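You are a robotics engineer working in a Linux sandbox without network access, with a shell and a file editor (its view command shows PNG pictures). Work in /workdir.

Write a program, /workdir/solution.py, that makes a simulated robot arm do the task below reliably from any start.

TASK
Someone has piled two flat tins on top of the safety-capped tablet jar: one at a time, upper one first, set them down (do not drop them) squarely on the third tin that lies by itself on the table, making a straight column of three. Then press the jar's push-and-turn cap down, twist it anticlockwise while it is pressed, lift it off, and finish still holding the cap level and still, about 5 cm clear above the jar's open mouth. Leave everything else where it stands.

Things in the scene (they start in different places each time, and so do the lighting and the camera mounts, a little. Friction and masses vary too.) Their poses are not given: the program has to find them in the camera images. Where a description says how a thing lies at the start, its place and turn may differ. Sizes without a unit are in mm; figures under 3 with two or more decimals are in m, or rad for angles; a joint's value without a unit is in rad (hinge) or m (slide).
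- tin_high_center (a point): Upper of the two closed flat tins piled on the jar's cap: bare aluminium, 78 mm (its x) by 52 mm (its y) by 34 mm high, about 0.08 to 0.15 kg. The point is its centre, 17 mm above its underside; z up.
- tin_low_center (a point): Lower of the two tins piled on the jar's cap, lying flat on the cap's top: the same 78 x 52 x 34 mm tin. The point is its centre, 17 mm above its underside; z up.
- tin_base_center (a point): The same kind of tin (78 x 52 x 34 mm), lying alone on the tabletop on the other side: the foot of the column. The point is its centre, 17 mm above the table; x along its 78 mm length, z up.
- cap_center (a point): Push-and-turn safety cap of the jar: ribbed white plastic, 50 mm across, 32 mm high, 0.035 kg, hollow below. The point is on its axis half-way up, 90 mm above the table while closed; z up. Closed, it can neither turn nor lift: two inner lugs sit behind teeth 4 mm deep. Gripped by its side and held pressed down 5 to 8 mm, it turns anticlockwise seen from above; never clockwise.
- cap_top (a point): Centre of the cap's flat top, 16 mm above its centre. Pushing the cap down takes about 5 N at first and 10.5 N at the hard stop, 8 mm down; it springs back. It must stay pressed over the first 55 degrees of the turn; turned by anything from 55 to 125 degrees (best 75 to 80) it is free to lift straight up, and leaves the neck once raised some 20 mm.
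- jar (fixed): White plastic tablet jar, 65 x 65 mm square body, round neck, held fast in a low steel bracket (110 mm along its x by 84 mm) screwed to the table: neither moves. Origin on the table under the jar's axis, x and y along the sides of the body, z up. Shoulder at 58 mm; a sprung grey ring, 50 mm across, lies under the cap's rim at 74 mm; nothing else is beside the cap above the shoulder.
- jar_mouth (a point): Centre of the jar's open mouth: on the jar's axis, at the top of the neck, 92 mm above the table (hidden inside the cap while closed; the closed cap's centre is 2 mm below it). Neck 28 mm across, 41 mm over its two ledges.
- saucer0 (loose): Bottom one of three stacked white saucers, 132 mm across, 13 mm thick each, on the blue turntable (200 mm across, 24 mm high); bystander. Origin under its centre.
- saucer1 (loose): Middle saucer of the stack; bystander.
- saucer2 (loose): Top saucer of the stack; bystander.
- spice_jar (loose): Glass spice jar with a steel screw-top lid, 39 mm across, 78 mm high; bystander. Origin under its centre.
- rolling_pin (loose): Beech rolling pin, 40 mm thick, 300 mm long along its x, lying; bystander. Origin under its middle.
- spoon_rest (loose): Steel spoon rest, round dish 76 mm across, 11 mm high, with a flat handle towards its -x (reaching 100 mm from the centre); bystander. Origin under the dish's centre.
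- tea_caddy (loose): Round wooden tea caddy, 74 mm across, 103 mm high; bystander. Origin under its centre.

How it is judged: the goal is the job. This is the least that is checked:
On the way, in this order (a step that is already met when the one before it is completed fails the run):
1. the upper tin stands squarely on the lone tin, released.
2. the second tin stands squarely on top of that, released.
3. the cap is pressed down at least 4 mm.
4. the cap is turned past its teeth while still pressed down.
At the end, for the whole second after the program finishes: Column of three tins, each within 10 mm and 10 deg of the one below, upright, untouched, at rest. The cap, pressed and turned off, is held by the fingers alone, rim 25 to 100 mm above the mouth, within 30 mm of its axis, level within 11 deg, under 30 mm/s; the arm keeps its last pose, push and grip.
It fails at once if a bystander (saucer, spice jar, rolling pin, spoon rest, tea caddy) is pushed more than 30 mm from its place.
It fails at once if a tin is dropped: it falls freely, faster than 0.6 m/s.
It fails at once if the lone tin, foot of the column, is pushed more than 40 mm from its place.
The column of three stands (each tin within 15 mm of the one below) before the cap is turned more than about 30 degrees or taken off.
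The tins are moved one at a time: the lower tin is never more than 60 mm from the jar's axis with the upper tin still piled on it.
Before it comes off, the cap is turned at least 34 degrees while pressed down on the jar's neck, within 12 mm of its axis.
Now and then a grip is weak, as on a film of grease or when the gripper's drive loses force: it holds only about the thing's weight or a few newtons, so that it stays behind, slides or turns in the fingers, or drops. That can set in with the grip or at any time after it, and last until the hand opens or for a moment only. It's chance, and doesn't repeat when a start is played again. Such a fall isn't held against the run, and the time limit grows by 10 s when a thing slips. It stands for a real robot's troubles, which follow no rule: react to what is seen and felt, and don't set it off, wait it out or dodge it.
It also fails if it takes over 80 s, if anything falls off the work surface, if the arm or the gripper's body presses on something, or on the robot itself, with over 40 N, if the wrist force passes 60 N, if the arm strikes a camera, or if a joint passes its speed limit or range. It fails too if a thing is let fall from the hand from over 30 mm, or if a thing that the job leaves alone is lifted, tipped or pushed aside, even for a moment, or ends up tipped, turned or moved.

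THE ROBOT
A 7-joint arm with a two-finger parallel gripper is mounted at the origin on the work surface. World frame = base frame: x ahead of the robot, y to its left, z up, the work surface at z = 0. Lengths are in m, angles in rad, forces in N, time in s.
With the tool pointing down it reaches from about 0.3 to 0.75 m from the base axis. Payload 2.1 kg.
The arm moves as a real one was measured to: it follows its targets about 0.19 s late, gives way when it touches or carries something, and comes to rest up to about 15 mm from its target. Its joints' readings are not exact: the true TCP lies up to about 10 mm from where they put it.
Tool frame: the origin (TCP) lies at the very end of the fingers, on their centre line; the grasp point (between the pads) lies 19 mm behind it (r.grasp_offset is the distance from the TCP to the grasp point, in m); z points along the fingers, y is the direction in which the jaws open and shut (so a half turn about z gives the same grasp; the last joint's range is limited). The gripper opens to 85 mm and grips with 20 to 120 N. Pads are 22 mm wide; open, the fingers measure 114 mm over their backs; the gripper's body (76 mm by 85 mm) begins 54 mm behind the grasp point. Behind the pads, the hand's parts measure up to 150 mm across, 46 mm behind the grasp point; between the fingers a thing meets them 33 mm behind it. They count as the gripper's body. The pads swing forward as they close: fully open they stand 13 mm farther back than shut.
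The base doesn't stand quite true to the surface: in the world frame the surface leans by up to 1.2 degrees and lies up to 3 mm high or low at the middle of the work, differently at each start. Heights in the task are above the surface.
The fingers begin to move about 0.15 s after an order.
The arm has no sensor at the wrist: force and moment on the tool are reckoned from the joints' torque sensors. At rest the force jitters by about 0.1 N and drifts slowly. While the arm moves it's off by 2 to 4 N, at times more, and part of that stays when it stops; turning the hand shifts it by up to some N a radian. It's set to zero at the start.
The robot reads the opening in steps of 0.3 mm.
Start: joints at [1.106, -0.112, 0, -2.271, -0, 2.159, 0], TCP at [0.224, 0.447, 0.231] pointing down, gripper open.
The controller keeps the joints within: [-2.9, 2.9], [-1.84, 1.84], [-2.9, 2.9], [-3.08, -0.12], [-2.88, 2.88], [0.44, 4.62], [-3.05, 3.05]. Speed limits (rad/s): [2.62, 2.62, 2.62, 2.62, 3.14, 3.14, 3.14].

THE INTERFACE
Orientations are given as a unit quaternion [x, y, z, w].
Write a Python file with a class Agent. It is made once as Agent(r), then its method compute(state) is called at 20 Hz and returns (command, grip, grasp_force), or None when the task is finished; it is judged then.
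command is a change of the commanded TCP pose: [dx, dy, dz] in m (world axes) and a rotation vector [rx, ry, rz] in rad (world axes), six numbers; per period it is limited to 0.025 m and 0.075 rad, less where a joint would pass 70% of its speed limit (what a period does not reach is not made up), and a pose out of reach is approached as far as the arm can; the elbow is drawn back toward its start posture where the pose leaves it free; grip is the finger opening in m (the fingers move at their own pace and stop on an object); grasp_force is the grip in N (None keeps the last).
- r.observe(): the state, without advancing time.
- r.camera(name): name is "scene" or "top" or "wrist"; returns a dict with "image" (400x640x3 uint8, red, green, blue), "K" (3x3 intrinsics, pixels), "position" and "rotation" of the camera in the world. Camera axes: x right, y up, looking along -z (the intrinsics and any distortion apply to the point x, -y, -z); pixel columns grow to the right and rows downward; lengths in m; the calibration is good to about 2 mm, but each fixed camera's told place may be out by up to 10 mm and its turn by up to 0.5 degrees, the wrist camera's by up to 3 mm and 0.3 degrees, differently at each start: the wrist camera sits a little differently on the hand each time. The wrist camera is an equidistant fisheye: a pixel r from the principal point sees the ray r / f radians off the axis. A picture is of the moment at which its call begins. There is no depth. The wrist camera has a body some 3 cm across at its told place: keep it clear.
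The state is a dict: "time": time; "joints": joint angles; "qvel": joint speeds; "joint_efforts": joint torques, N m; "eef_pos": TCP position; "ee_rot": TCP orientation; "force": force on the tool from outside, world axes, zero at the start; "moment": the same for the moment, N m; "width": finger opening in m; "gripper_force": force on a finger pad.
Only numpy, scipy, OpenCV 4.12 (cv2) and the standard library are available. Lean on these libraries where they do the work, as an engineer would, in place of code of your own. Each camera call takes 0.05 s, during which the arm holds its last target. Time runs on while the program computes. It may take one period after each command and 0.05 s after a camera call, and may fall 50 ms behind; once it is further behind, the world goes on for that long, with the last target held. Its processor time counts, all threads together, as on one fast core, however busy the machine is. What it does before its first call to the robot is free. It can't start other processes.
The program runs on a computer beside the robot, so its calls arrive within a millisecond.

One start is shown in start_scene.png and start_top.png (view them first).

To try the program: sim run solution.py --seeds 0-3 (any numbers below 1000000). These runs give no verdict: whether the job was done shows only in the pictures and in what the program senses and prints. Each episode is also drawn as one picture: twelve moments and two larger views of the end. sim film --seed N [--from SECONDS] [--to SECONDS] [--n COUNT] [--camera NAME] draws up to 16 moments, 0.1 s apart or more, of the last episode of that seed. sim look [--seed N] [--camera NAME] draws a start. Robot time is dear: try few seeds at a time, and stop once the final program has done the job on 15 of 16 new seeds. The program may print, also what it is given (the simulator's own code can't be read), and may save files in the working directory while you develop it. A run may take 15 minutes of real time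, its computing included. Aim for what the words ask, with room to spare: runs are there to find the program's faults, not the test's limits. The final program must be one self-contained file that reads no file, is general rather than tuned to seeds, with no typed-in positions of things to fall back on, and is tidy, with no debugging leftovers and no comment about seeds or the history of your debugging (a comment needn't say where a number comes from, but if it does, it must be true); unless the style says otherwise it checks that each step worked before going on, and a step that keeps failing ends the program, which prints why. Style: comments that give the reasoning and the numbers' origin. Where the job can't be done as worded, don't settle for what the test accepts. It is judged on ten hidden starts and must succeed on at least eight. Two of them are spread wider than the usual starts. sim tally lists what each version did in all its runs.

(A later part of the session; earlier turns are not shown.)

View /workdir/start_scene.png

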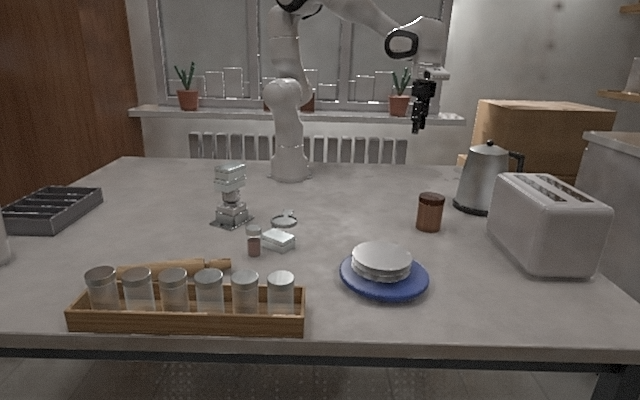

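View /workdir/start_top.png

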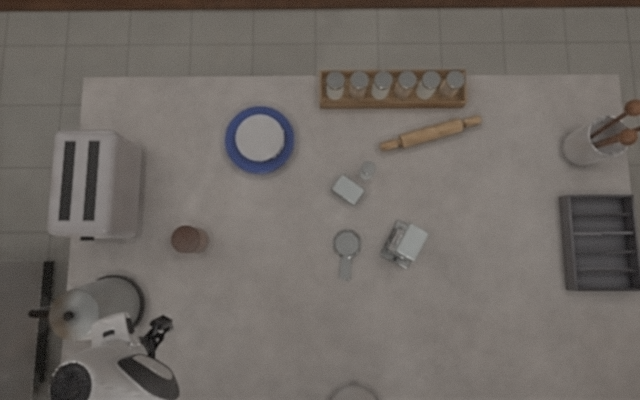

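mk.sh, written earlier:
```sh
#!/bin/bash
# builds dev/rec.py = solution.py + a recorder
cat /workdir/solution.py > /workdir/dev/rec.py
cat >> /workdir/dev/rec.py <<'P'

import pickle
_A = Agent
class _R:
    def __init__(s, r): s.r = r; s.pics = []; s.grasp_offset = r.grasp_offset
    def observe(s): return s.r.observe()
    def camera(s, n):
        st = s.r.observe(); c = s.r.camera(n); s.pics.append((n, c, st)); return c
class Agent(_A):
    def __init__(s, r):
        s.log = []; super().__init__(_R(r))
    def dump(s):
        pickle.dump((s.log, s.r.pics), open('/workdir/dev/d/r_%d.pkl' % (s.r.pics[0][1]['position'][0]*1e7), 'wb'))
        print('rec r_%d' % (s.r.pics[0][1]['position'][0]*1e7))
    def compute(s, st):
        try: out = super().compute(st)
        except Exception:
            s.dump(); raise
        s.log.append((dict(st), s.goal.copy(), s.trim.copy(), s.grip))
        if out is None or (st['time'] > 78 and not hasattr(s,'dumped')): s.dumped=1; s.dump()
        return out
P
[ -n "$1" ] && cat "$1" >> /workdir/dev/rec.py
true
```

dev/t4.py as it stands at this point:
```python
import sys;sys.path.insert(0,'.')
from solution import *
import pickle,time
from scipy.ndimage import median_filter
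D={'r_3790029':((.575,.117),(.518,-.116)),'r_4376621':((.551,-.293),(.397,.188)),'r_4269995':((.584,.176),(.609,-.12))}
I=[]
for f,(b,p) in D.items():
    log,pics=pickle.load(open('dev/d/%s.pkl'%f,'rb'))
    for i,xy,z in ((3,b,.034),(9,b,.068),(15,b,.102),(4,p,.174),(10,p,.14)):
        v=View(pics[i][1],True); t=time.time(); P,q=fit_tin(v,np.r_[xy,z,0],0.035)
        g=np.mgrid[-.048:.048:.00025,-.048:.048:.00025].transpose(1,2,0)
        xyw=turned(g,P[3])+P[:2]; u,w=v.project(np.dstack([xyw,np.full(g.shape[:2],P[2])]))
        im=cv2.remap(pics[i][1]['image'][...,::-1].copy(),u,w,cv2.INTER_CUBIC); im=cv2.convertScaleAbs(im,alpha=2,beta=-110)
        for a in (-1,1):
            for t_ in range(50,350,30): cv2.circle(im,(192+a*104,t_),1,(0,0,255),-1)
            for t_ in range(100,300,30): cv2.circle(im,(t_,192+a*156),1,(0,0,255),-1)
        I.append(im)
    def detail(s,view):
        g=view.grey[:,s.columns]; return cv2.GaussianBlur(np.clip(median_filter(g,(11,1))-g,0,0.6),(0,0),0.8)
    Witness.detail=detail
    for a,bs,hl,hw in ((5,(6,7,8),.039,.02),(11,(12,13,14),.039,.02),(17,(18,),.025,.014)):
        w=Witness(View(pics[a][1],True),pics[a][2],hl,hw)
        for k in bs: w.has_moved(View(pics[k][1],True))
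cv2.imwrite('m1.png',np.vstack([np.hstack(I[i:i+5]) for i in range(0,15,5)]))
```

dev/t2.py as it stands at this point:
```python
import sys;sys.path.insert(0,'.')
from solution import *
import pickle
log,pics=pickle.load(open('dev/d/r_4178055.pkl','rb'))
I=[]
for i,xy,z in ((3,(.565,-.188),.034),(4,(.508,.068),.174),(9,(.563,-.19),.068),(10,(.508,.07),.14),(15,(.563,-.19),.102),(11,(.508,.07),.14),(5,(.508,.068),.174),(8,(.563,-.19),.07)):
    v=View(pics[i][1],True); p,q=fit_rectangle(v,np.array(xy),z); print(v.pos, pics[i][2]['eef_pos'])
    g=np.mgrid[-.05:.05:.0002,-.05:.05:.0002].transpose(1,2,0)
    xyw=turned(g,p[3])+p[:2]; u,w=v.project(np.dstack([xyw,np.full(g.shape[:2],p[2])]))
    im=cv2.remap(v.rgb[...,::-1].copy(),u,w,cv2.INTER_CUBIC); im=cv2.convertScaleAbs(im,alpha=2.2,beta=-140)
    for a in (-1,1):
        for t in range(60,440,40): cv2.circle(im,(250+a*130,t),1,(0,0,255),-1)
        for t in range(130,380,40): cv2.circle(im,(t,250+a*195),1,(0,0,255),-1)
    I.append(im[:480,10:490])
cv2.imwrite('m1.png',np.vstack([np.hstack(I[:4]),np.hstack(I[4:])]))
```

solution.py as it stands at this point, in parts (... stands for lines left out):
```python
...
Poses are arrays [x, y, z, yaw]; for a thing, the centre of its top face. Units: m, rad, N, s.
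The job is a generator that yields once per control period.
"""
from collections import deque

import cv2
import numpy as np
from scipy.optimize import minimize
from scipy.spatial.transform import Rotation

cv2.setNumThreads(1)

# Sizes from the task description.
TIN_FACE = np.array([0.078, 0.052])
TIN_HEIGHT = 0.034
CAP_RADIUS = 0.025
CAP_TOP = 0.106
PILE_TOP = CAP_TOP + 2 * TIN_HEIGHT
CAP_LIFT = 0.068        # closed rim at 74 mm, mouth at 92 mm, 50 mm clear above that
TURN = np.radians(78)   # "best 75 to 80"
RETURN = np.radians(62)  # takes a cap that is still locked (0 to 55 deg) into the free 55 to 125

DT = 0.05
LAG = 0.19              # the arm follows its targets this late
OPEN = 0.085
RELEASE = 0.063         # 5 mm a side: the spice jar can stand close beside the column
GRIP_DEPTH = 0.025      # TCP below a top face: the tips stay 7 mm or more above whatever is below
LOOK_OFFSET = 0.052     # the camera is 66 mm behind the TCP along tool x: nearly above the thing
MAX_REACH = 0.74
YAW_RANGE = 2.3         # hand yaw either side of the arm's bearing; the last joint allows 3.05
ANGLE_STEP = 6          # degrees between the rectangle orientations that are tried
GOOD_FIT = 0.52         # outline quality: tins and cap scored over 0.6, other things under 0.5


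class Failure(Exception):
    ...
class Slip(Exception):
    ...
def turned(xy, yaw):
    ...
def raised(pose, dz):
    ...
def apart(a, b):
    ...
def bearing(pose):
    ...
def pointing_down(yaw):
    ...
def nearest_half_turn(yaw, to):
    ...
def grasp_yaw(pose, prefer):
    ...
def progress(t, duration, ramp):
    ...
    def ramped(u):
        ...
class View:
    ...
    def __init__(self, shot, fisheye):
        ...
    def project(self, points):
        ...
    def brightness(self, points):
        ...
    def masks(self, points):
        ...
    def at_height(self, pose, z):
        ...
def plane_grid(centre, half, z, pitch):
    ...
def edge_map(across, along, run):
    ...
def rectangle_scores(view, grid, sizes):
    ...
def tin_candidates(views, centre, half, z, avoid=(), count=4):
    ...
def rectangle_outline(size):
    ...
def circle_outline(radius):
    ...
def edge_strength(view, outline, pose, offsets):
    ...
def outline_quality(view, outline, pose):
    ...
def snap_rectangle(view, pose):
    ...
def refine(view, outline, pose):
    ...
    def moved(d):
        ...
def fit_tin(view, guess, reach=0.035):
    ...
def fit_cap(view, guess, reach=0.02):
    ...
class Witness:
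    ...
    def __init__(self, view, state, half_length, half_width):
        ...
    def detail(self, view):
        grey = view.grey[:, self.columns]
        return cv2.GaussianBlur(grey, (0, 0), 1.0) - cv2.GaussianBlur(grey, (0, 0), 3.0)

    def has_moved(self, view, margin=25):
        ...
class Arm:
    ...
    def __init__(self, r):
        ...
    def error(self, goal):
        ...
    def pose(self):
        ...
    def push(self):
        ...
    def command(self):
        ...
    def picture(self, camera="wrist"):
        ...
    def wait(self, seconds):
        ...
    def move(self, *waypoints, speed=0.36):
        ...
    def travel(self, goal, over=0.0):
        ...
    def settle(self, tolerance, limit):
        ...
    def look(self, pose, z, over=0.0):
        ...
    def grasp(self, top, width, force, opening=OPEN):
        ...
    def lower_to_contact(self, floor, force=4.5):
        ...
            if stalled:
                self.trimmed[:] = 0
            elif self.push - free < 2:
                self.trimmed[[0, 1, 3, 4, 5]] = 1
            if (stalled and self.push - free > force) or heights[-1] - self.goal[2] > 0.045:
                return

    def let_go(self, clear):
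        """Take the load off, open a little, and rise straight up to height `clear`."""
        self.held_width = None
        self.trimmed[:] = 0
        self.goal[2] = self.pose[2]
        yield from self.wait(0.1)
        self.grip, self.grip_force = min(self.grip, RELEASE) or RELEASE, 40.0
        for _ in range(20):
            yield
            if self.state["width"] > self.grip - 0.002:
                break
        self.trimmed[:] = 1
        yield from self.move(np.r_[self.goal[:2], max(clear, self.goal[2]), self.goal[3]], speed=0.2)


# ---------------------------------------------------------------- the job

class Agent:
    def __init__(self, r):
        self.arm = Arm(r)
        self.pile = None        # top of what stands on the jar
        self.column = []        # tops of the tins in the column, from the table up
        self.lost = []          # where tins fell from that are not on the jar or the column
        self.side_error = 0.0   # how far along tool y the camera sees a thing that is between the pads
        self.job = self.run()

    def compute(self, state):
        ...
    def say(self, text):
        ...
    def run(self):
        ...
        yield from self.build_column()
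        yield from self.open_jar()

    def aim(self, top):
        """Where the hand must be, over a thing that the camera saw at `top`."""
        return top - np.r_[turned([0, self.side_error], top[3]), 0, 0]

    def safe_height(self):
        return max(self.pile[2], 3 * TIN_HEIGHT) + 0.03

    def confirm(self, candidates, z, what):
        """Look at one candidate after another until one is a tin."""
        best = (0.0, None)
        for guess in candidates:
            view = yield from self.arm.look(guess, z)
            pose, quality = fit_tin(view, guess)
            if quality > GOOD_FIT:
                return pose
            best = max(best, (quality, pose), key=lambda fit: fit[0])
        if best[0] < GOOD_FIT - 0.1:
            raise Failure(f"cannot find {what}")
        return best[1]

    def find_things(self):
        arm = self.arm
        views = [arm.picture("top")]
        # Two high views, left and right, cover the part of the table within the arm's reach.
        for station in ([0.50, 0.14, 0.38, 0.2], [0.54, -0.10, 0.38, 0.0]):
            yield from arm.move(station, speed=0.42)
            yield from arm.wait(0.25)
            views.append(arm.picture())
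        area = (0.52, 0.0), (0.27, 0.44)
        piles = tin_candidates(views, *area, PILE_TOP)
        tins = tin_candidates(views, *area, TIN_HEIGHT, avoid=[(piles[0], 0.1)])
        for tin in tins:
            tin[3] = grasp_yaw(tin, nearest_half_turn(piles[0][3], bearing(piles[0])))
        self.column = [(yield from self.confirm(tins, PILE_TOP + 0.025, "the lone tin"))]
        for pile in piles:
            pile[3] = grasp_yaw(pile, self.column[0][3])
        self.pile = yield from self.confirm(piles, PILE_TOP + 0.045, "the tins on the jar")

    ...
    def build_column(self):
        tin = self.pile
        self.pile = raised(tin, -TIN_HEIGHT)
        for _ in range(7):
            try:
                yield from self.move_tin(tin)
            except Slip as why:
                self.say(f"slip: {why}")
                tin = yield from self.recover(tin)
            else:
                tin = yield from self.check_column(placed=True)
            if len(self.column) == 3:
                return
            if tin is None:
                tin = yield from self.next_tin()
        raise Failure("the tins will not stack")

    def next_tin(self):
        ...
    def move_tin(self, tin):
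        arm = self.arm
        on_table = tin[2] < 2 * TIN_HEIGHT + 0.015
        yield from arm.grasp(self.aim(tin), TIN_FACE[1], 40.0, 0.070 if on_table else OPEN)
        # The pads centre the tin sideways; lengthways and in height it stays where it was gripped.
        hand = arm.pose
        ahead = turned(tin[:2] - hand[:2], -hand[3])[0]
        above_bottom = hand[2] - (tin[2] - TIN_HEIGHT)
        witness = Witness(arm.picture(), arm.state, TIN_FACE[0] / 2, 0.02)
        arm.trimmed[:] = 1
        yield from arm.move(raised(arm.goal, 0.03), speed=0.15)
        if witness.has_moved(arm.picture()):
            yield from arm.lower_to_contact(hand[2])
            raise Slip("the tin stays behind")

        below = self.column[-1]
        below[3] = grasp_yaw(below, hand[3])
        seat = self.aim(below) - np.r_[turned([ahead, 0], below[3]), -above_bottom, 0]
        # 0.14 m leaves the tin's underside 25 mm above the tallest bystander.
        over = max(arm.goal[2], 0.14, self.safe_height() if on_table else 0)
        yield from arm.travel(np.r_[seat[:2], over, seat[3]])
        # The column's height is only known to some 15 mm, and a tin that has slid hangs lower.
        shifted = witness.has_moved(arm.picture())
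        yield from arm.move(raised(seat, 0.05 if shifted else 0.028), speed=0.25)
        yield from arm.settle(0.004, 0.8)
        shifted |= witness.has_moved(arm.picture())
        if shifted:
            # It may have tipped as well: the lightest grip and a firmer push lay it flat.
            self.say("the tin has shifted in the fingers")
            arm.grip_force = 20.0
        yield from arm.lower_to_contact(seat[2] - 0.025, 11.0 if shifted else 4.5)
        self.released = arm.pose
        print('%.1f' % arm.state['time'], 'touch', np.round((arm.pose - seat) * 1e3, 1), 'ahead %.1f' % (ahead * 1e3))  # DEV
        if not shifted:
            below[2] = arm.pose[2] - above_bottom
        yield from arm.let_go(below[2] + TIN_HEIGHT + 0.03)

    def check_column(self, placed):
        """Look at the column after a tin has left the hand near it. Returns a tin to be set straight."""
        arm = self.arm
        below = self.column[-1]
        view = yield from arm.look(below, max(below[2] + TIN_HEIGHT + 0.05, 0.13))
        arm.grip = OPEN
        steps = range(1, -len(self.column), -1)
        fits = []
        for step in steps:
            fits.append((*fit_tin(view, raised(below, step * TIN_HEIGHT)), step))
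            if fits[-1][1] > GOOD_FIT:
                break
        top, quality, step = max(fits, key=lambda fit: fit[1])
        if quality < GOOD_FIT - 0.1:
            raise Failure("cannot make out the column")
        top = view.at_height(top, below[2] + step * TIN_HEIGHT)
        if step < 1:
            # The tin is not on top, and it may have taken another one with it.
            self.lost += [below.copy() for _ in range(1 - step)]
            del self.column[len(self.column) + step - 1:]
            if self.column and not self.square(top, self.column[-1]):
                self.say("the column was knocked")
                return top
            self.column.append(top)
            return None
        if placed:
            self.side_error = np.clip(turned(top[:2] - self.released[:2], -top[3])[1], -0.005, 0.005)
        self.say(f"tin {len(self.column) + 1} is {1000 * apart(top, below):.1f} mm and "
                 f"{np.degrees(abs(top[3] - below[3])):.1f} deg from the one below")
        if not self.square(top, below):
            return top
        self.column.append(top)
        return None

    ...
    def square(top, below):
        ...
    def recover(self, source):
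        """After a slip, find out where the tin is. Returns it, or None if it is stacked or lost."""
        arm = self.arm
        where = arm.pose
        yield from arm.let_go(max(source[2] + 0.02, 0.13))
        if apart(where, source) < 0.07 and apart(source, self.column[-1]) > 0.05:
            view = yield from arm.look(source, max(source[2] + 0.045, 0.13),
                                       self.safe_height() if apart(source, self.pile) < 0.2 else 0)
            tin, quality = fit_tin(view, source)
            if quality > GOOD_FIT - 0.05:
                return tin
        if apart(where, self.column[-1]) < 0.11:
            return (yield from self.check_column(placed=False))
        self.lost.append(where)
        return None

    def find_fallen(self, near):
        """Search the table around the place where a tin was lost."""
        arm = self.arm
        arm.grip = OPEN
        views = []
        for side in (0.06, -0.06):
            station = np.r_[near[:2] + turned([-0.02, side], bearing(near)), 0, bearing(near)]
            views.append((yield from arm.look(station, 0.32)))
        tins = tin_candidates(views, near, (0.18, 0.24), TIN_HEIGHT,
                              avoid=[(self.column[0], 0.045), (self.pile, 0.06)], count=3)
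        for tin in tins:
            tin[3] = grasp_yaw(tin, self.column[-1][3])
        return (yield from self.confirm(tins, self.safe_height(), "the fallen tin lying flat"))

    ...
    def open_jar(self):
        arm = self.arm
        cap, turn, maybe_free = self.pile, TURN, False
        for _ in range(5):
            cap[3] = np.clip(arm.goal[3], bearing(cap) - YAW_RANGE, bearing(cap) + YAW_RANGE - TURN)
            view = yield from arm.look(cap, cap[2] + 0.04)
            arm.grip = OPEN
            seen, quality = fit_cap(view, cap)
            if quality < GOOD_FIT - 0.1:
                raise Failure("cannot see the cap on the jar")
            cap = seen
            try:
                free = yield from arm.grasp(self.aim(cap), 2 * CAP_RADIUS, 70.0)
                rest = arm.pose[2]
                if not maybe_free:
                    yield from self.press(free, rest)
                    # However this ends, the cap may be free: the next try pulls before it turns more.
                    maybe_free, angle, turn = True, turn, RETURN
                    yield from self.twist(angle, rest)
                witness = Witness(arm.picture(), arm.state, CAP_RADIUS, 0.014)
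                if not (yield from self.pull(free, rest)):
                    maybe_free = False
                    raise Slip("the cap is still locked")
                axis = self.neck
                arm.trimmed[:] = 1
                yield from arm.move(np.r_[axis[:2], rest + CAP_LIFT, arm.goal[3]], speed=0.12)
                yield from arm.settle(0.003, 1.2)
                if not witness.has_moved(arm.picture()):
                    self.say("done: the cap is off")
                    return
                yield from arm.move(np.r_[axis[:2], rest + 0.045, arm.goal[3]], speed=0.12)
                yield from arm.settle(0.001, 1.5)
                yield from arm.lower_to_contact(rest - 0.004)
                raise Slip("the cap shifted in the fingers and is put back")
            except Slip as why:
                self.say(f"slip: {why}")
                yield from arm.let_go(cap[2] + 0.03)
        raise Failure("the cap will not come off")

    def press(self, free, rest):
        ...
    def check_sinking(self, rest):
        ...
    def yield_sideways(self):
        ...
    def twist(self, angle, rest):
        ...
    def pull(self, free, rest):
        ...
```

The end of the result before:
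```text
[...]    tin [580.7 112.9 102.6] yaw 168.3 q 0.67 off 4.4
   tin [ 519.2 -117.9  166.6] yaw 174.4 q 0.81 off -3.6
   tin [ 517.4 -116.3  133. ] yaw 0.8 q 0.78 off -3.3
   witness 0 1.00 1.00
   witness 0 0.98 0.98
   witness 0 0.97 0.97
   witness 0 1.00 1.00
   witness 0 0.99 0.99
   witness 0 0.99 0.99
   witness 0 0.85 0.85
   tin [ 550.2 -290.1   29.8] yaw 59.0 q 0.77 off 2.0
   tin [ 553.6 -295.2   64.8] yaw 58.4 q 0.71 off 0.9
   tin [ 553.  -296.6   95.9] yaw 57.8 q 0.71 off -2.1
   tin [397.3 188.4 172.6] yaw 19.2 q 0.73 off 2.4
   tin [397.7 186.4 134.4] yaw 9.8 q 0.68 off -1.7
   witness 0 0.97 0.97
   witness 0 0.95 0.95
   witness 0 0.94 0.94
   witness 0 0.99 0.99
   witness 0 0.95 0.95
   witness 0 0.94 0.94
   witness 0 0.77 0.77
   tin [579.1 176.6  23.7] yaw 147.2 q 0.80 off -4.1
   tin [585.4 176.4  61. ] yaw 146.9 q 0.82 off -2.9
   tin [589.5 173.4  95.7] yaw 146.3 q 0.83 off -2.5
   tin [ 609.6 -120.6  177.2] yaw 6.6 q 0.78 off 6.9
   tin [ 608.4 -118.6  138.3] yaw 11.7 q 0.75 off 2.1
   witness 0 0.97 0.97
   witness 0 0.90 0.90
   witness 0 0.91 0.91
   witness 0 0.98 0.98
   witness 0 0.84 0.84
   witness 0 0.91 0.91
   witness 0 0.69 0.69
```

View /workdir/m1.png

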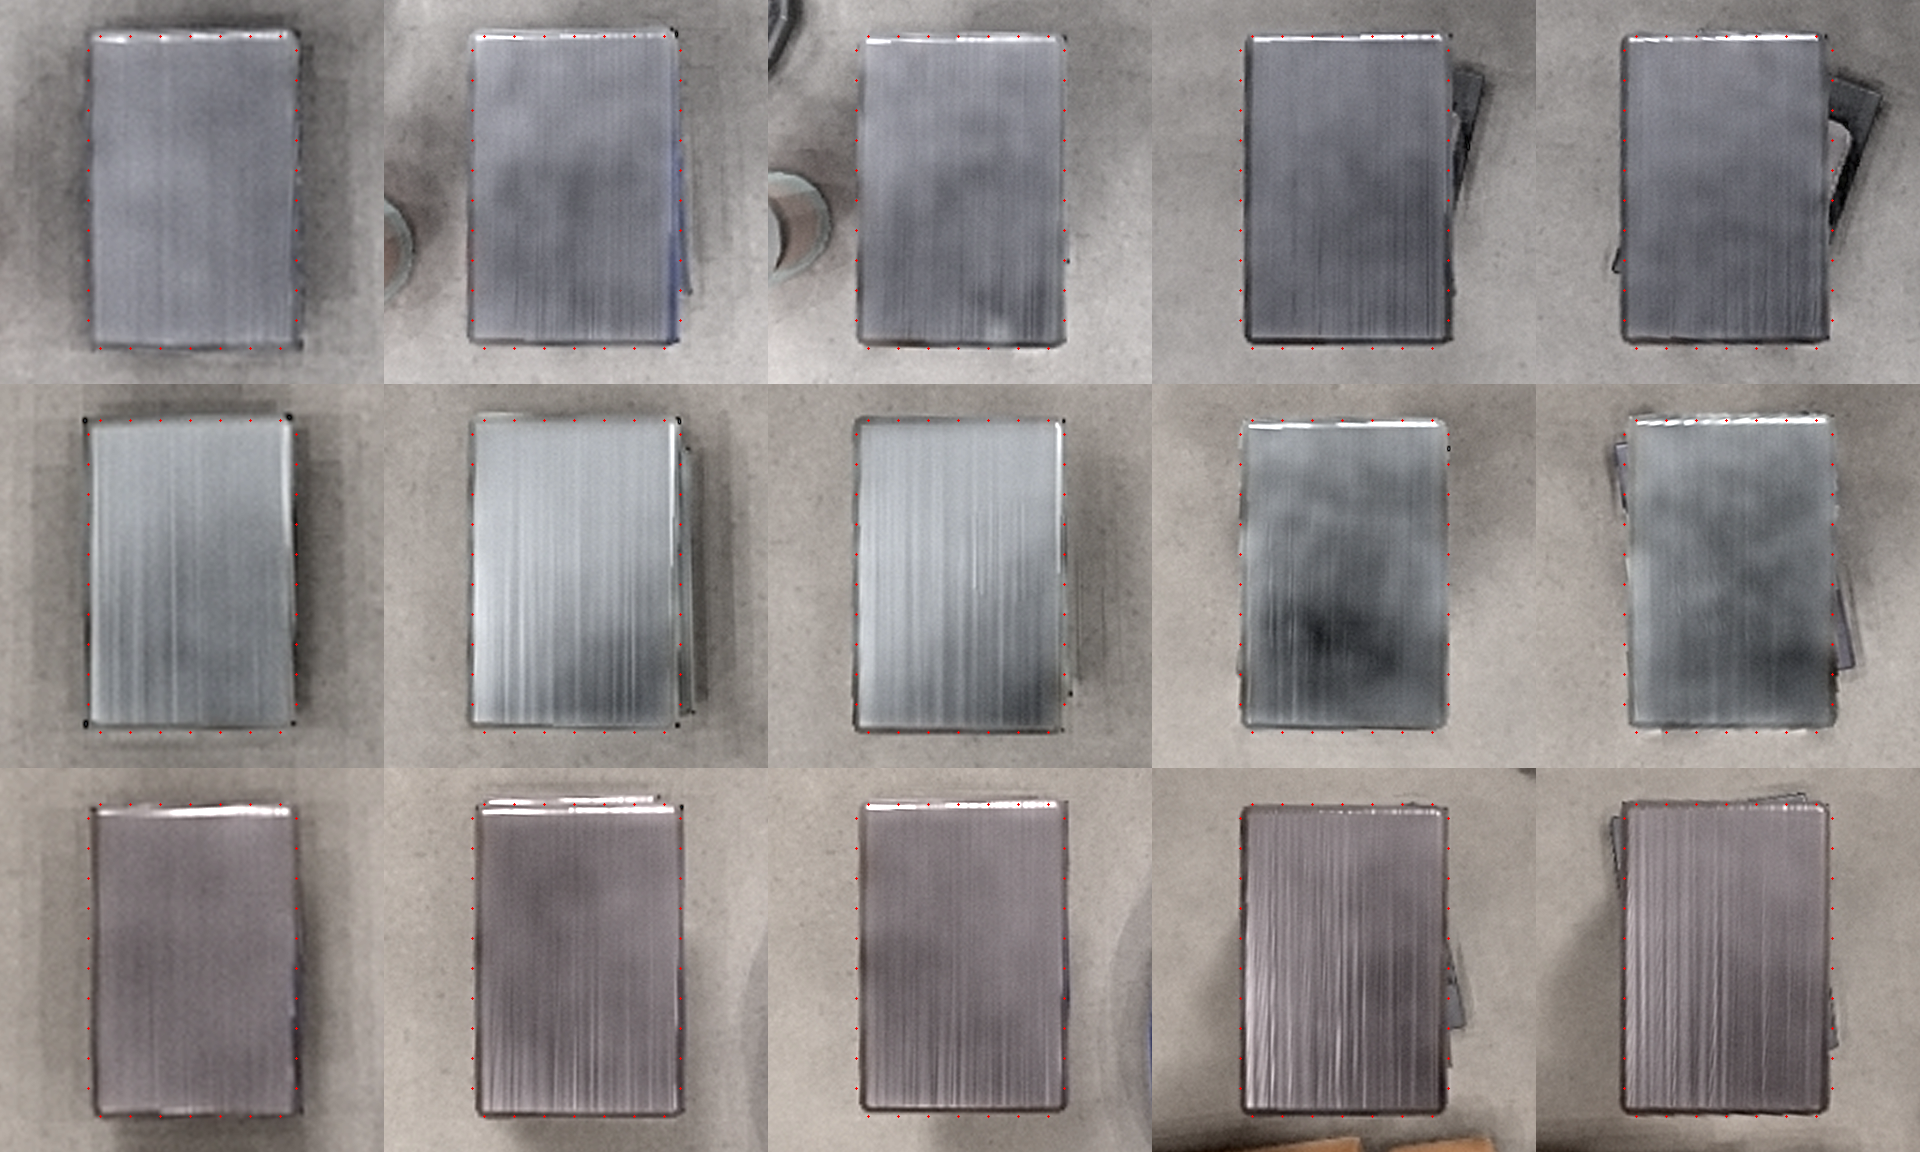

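```bash
cd /workdir; python3 - <<'E'
s=open('solution.py').read()
def rep(a,b,n=1):
    global s
    assert s.count(a)>=1,a
    s=s.replace(a,b)
rep("from scipy.optimize","from scipy.ndimage import median_filter\nfrom scipy.optimize")
rep('''        grey = view.grey[:, self.columns]
        return cv2.GaussianBlur(grey, (0, 0), 1.0) - cv2.GaussianBlur(grey, (0, 0), 3.0)
''','''        """Thin dark lines only (lid seam, rib shadows): highlights wander as the hand turns."""
        grey = view.grey[:, self.columns]
        return cv2.GaussianBlur(np.clip(median_filter(grey, (11, 1)) - grey, 0, 0.6), (0, 0), 0.8)
''')
a=s.index('    def let_go'); b=s.index('# ---------------------------------------------------------------- the job')
s=s[:a]+'''    def let_go(self, clear):
        """Open a little and rise straight up to height `clear`."""
        self.held_width = None
        self.trimmed[:] = 0
        self.grip, self.grip_force = max(self.grip, RELEASE), 40.0
        # The load comes off only as the fingers part: unloading first would drag the thing along.
        yield from self.wait(0.15)
        self.goal[2] = self.pose[2]
        for _ in range(20):
            yield
            if self.state["width"] > self.grip - 0.002:
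                break
        self.trimmed[:] = 1
        yield from self.move(np.r_[self.goal[:2], max(clear, self.goal[2]), self.goal[3]], speed=0.2)


'''+s[b:]
rep('''        self.side_error = 0.0   # how far along tool y the camera sees a thing that is between the pads
''','''        self.miss = np.zeros(2)  # how far from where the hand put it the camera saw the last tin
''')
a=s.index('    def aim'); b=s.index('    def safe_height'); s=s[:a]+s[b:]
rep("self.aim(tin)","tin"); rep("self.aim(cap)","cap")
rep('''        seat = self.aim(below) - np.r_[turned([ahead, 0], below[3]), -above_bottom, 0]
''','''        in_hand = turned([ahead, 0], below[3])
        seat = below - np.r_[in_hand + self.miss, -above_bottom, 0]
''')
rep('''        over = max(arm.goal[2], 0.14, self.safe_height() if on_table else 0)
        yield from arm.travel(np.r_[seat[:2], over, seat[3]])
''','''        over = max(arm.goal[2], 0.14, self.safe_height() if on_table else 0)
        if apart(tin, below) < 0.04:
            over = arm.goal[2]      # only being set straight
        yield from arm.travel(np.r_[seat[:2], over, seat[3]])
''')
rep("        self.released = arm.pose\n","        put_at = None if shifted else arm.pose[:2] + in_hand\n")
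rep("        yield from arm.let_go(below[2] + TIN_HEIGHT + 0.03)\n","        yield from arm.let_go(below[2] + TIN_HEIGHT + 0.03)\n        return put_at\n")
rep("                yield from self.move_tin(tin)","                put_at = yield from self.move_tin(tin)")
rep("check_column(placed=True)","check_column(put_at)"); rep("check_column(placed=False)","check_column()"); rep("def check_column(self, placed)","def check_column(self, put_at=None)")
rep('''        if placed:
            self.side_error = np.clip(turned(top[:2] - self.released[:2], -top[3])[1], -0.005, 0.005)
''','''        if put_at is not None:
            # Most of the miss comes from the calibration and will recur.
            self.miss = np.clip(0.8 * (top[:2] - put_at), -0.006, 0.006)
''')
rep('''    def confirm(self, candidates, z, what):
        """Look at one candidate after another until one is a tin."""''','''    def confirm(self, candidates, jar, what):
        """Look at one candidate after another until one is a tin. `jar` is the top of the pile."""''')
rep('''            view = yield from self.arm.look(guess, z)
''','''            # The hand reaches 105 mm from the thing it looks at, the pile 47 mm from the jar's axis.
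            over = max(jar[2], CAP_TOP) + 0.03
            z = max(guess[2] + 0.045, LOOK_HEIGHT if apart(guess, jar) > 0.18 else over)
            view = yield from self.arm.look(guess, z, over)
''')
rep('self.confirm(tins, PILE_TOP + 0.025,','self.confirm(tins, piles[0],')
rep('self.confirm(piles, PILE_TOP + 0.045,','self.confirm(piles, piles[0],')
rep('self.confirm(tins, self.safe_height(),','self.confirm(tins, self.pile,')
rep("MAX_REACH =","LOOK_HEIGHT = 0.13      # lowest TCP height for a look: clears the column and the 103 mm caddy\nMAX_REACH =")
rep("0.05, 0.13))","0.05, LOOK_HEIGHT))"); rep("0.02, 0.13))","0.02, LOOK_HEIGHT))"); rep("0.045, 0.13),","0.045, LOOK_HEIGHT),")
open('solution.py','w').write(s)
E
cat > dev/t5.py <<'E'
import sys;sys.path.insert(0,'.')
from solution import *
import pickle
log,pics=pickle.load(open('dev/d/r_4178055.pkl','rb'))
import solution
for i,xy,z in ((10,(.55,-.04),.034),(17,(.55,-.04),.034),(16,(.55,-.04),.034),(16,(.508,.07),.034),(16,(.508,.07),.14),(17,(.508,.07),.14),(10,(.508,.07),.174),(4,(.508,.07),.14),(9,(.563,-.19),.102),(3,(.563,-.19),.068),(15,(.563,-.19),.068),(3,(.62,-.12),.034)):
    print(fit_tin(View(pics[i][1],True),np.r_[xy,z,0])[1])
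E
python3 dev/t5.py | paste - -
cat > dev/inject.py <<'E'

# development only: opens the fingers for a moment, DELAY s after the N-th grasp
import os
_B = Agent
class Agent(_B):
    n = 0; t0 = None; prev = None
    def compute(s, st):
        out = super().compute(st)
        key = int(s.arm.r.pics[0][1]['position'][0]*1e7)
        plan = PLAN.get(key, PLAN.get(0, {}))
        if s.arm.held_width and not s.prev: s.n += 1; s.t0 = st['time']; s.w = s.arm.held_width
        s.prev = s.arm.held_width
        if out is not None and s.n in plan and s.arm.held_width:
            d, dur = plan[s.n]
            if d <= st['time'] - s.t0 < d + dur:
                if st['time'] - s.t0 < d + 0.05: print('INJECT %.1f' % st['time'], np.round(st['eef_pos'], 3))
                return out[0], s.w + 0.003, out[2]
        return out
E
(cat dev/inject.py; echo "PLAN={3790029:{1:(1.3,0.3),4:(0.6,1.6)}, 4376621:{1:(0.0,0.6),3:(1.6,0.3)}, 4269995:{2:(1.75,0.3),4:(5.0,0.3)}}") > dev/inj1.py; dev/mk.sh dev/inj1.py; sim run dev/rec.py --seeds 7-9 | grep -v witness
```

```text
   tin [569.  -50.   32.5] yaw 43.5 q 0.53 off 4.4	0.5314972996711731
   tin [574.6 -50.8  15.5] yaw 142.2 q 0.59 off -13.6	0.5914655327796936
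   tin [576.2 -44.6  19.7] yaw 123.3 q 0.56 off -9.3	0.561708390712738
   tin [505.3  61.4  22.6] yaw 148.6 q 0.47 off -6.5	0.47171857953071594
   tin [506.5  67.7 119. ] yaw 146.6 q 0.41 off -18.2	0.0
   tin [503.9  61.3 126.7] yaw 57.5 q 0.50 off -10.5	0.504706859588623
   tin [500.1  55.4 188. ] yaw 74.8 q 0.31 off 17.1	0.0
   tin [508.2  67.  166.8] yaw 149.1 q 0.58 off 31.3	0.0
   tin [ 559.1 -192.1   89.3] yaw 74.6 q 0.40 off -9.6	0.40077322721481323
   tin [ 564.6 -189.2   32.4] yaw 72.8 q 0.69 off -30.8	0.0
   tin [ 564.  -192.6   94.1] yaw 73.5 q 0.71 off 30.8	0.0
   tin [ 621.4 -143.    64.1] yaw 160.9 q 0.29 off 35.6	0.0
seed 7: ran (60.45 s, 1.85 s of it while the program computed)
  peaks (forces smoothed over 0.04 s; joint_speed as a share of its limit): {'wrist_N': 20.28, 'joint_speed': 0.58}
  printed:
       tin [573.2 120.5  29.9] yaw 171.2 q 0.72 off 0.6
       tin [ 519.2 -117.8  166.5] yaw 174.3 q 0.80 off -3.8
    11.5 grasp 0.051376 49.63979959487915 [ 0.6 -0.3 -1.1  1.  -0.1  0.3]
    INJECT 12.8 [0.546 0.037 0.182]
    INJECT 12.8 [0.55  0.056 0.182]
     13.4 s  slip: it left the fingers
       tin [572.2 113.2  37. ] yaw 168.3 q 0.67 off -27.2
       tin [572.1 114.1  30.4] yaw 167.5 q 0.70 off 0.9
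       tin [522.  252.4  31.1] yaw 130.6 q 0.63 off 1.8
    24.0 grasp 0.051713999999999996 44.23427402973175 [-4.3 -1.9 -2.  -3.6  6.4 -0.5]
     27.1 s  the tin has shifted in the fingers
    29.4 touch [ 3.5  0.7 -2.4 -0.8] ahead -1.4
       tin [575.5 112.8  61. ] yaw 168.6 q 0.68 off -3.2
     31.4 s  tin 2 is 3.3 mm and 1.0 deg from the one below
       tin [ 516.1 -118.2  132. ] yaw 0.9 q 0.76 off -2.3
    36.9 grasp 0.051376 49.542707204818726 [ 0.5 -0.5 -0.7 -0.7  0.6 -1.1]
    40.7 touch [-0.1 -0.7  1.4  1.3] ahead 0.5
       tin [577.4 109.8  99.2] yaw 168.5 q 0.68 off -0.7
     42.6 s  tin 3 is 3.8 mm and 0.1 deg from the one below
       cap [ 516.4 -116.3  103.8] q 0.69 off 0.8
    47.1 grasp 0.048333999999999995 74.92115490138531 [-5.1 -2.1 -1.3  0.4  5.3 -2.4]
    INJECT 47.7 [ 0.522 -0.115  0.079]
    INJECT 47.8 [ 0.522 -0.115  0.078]
     48.1 s  slip: the fingers slide down the cap
       cap [ 517.  -116.7  104.2] q 0.71 off 0.8
    53.6 grasp 0.047996 76.2393318861723 [-0.5 -3.5 -1.3 -1.   3.9 -3.2]
    55.0 pressed 8.3 F 16.1
    57.0 twisted 76.7 [-3.9  1.3 15.4] down 8.4
     59.1 s  done: the cap is off
    rec r_3790029
seed 8: ran (71.9 s, 2.45 s of it while the program computed)
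  peaks (forces smoothed over 0.04 s; joint_speed as a share of its limit): {'wrist_N': 23.88, 'joint_speed': 0.53}
  printed:
       tin [ 550.5 -288.6   31.7] yaw 59.7 q 0.71 off 2.5
       tin [397.8 189.5 168.9] yaw 19.0 q 0.75 off -1.3
    12.2 grasp 0.051376 50.187671184539795 [ 0.7  0.7 -0.6 -0.1  2.2 -0.2]
    INJECT 12.2 [0.397 0.189 0.149]
     13.1 s  slip: it left the fingers
       tin [396.5 187.8 172. ] yaw 18.0 q 0.74 off 2.4
    18.7 grasp 0.051376 50.34665286540985 [ 0.   0.   0.1 -1.   1.3  0.4]
    23.8 touch [0.1 0.  1.8 0.8] ahead 0.0
       tin [ 554.  -292.5   64.7] yaw 59.5 q 0.70 off -2.3
     25.6 s  tin 2 is 4.7 mm and 0.2 deg from the one below
       tin [396.7 187.  138.5] yaw 10.5 q 0.66 off 2.9
    31.3 grasp 0.051376 49.34792876243591 [ 0.8  0.5 -1.1  0.2  2.2 -0.3]
    INJECT 32.9 [ 0.471 -0.064  0.153]
    INJECT 32.9 [ 0.476 -0.081  0.153]
     33.5 s  slip: it left the fingers
       tin [ 554.1 -291.3   75.9] yaw 59.8 q 0.56 off -25.2
       tin [ 554.3 -291.8   66. ] yaw 59.4 q 0.69 off -0.4
       tin [ 524.6 -191.6   30.1] yaw 32.5 q 0.74 off 0.9
     44.0 s  slip: a finger landed on something
       tin [ 524.2 -191.6   30.8] yaw 32.5 q 0.72 off 1.1
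     48.4 s  slip: a finger landed on something
       tin [ 524.3 -191.6   30.1] yaw 32.3 q 0.73 off -0.2
    53.3 grasp 0.051376 44.49067711830139 [-4.5  1.2 -1.4  3.6 10.4 -0.2]
    57.2 touch [ 0.6 -0.2 -2.6 -0. ] ahead -3.2
       tin [ 555.8 -289.1   99.7] yaw 59.2 q 0.69 off 1.3
     58.9 s  tin 3 is 3.4 mm and 0.2 deg from the one below
       cap [397.8 188.6 106.2] q 0.77 off -0.6
    65.2 grasp 0.048333999999999995 75.79523798078299 [ 1.2 -1.9 -0.4  0.5  2.1 -3.7]
    66.5 pressed 8.3 F 19.3
    68.5 twisted 76.3 [-1.5 -0.9 20.5] down 8.3
     70.6 s  done: the cap is off
    rec r_4376621
seed 9: ran (64.75 s, 1.85 s of it while the program computed)
  peaks (forces smoothed over 0.04 s; joint_speed as a share of its limit): {'wrist_N': 19.66, 'joint_speed': 0.52}
  printed:
       tin [579.2 176.6  22.6] yaw 147.3 q 0.81 off -6.7
       tin [ 610.4 -119.9  173.1] yaw 6.9 q 0.77 off 2.9
    10.8 grasp 0.051376 49.64645862579346 [-0.2  0.4  0.9  0.8  1.2 -0.8]
    15.1 touch [-0.3 -0.8  2.8  1.1] ahead -0.1
       tin [582.5 174.8  61.1] yaw 146.9 q 0.83 off -2.2
     17.1 s  tin 2 is 3.6 mm and 0.4 deg from the one below
       tin [ 608.4 -118.6  138. ] yaw 11.7 q 0.78 off 0.3
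    21.6 grasp 0.051376 49.38620924949646 [-0.6  0.1  1.   0.8  1.1 -1.3]
    INJECT 23.3 [0.571 0.179 0.146]
     23.9 s  slip: it left the fingers
       tin [574.3 187.1  95.6] yaw 135.5 q 0.79 off -2.1
     25.8 s  tin 3 is 14.1 mm and 11.4 deg from the one below
    29.5 grasp 0.051376 44.82141852378845 [-1.  -1.1 -0.9 -3.4  4.2  0.6]
    32.3 touch [2.3 1.2 1.2 0.4] ahead 0.1
       tin [583.3 176.9 100.1] yaw 146.6 q 0.80 off 1.3
     34.1 s  tin 3 is 2.0 mm and 0.2 deg from the one below
       cap [ 606.4 -124.3  108.3] q 0.67 off 0.7
    38.5 grasp 0.047658 73.34288746118546 [-0.4  0.1  0.9  1.   1.   0.3]
    40.0 pressed 8.5 F 16.5
    42.0 twisted 76.4 [-8.9  0.6 15.9] down 8.6
    INJECT 43.5 [ 0.614 -0.126  0.12 ]
     44.1 s  slip: it left the fingers
       cap [ 605.9 -126.6  101.3] q 0.60 off -6.6
    48.5 grasp 0.02873 63.78426623996347 [ 2.1 -3.3 -0.3 -9.8 -4.5 12.8]
     48.5 s  slip: the fingers closed to 29 mm
       cap [ 606.2 -125.7   99.9] q 0.59 off -4.7
    53.1 grasp 0.02873 63.22828303556889 [ 2.1 -2.4 -3.  -6.5 -4.4 13.5]
     53.1 s  slip: the fingers closed to 29 mm
       cap [ 603.5 -120.9  101.4] q 0.59 off -0.9
    57.8 grasp 0.028391999999999997 70.87982404555078 [-3.8  1.5 -4.4  3.8 11.6  4.3]
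     57.8 s  slip: the fingers closed to 28 mm
       cap [ 604.3 -120.2  101.6] q 0.62 off -0.3
    62.5 grasp 0.028054 76.37247968782731 [-3.5  2.  -4.5  2.  11.   4.8]
     62.5 s  slip: the fingers closed to 28 mm
     63.5 s  giving up: the cap will not come off
    rec r_4269995
seed 7 drawn, picture: /workdir/pics/film_21_7.png
seed 8 drawn, picture: /workdir/pics/film_21_8.png
seed 9 drawn, picture: /workdir/pics/film_21_9.png
3 run
```

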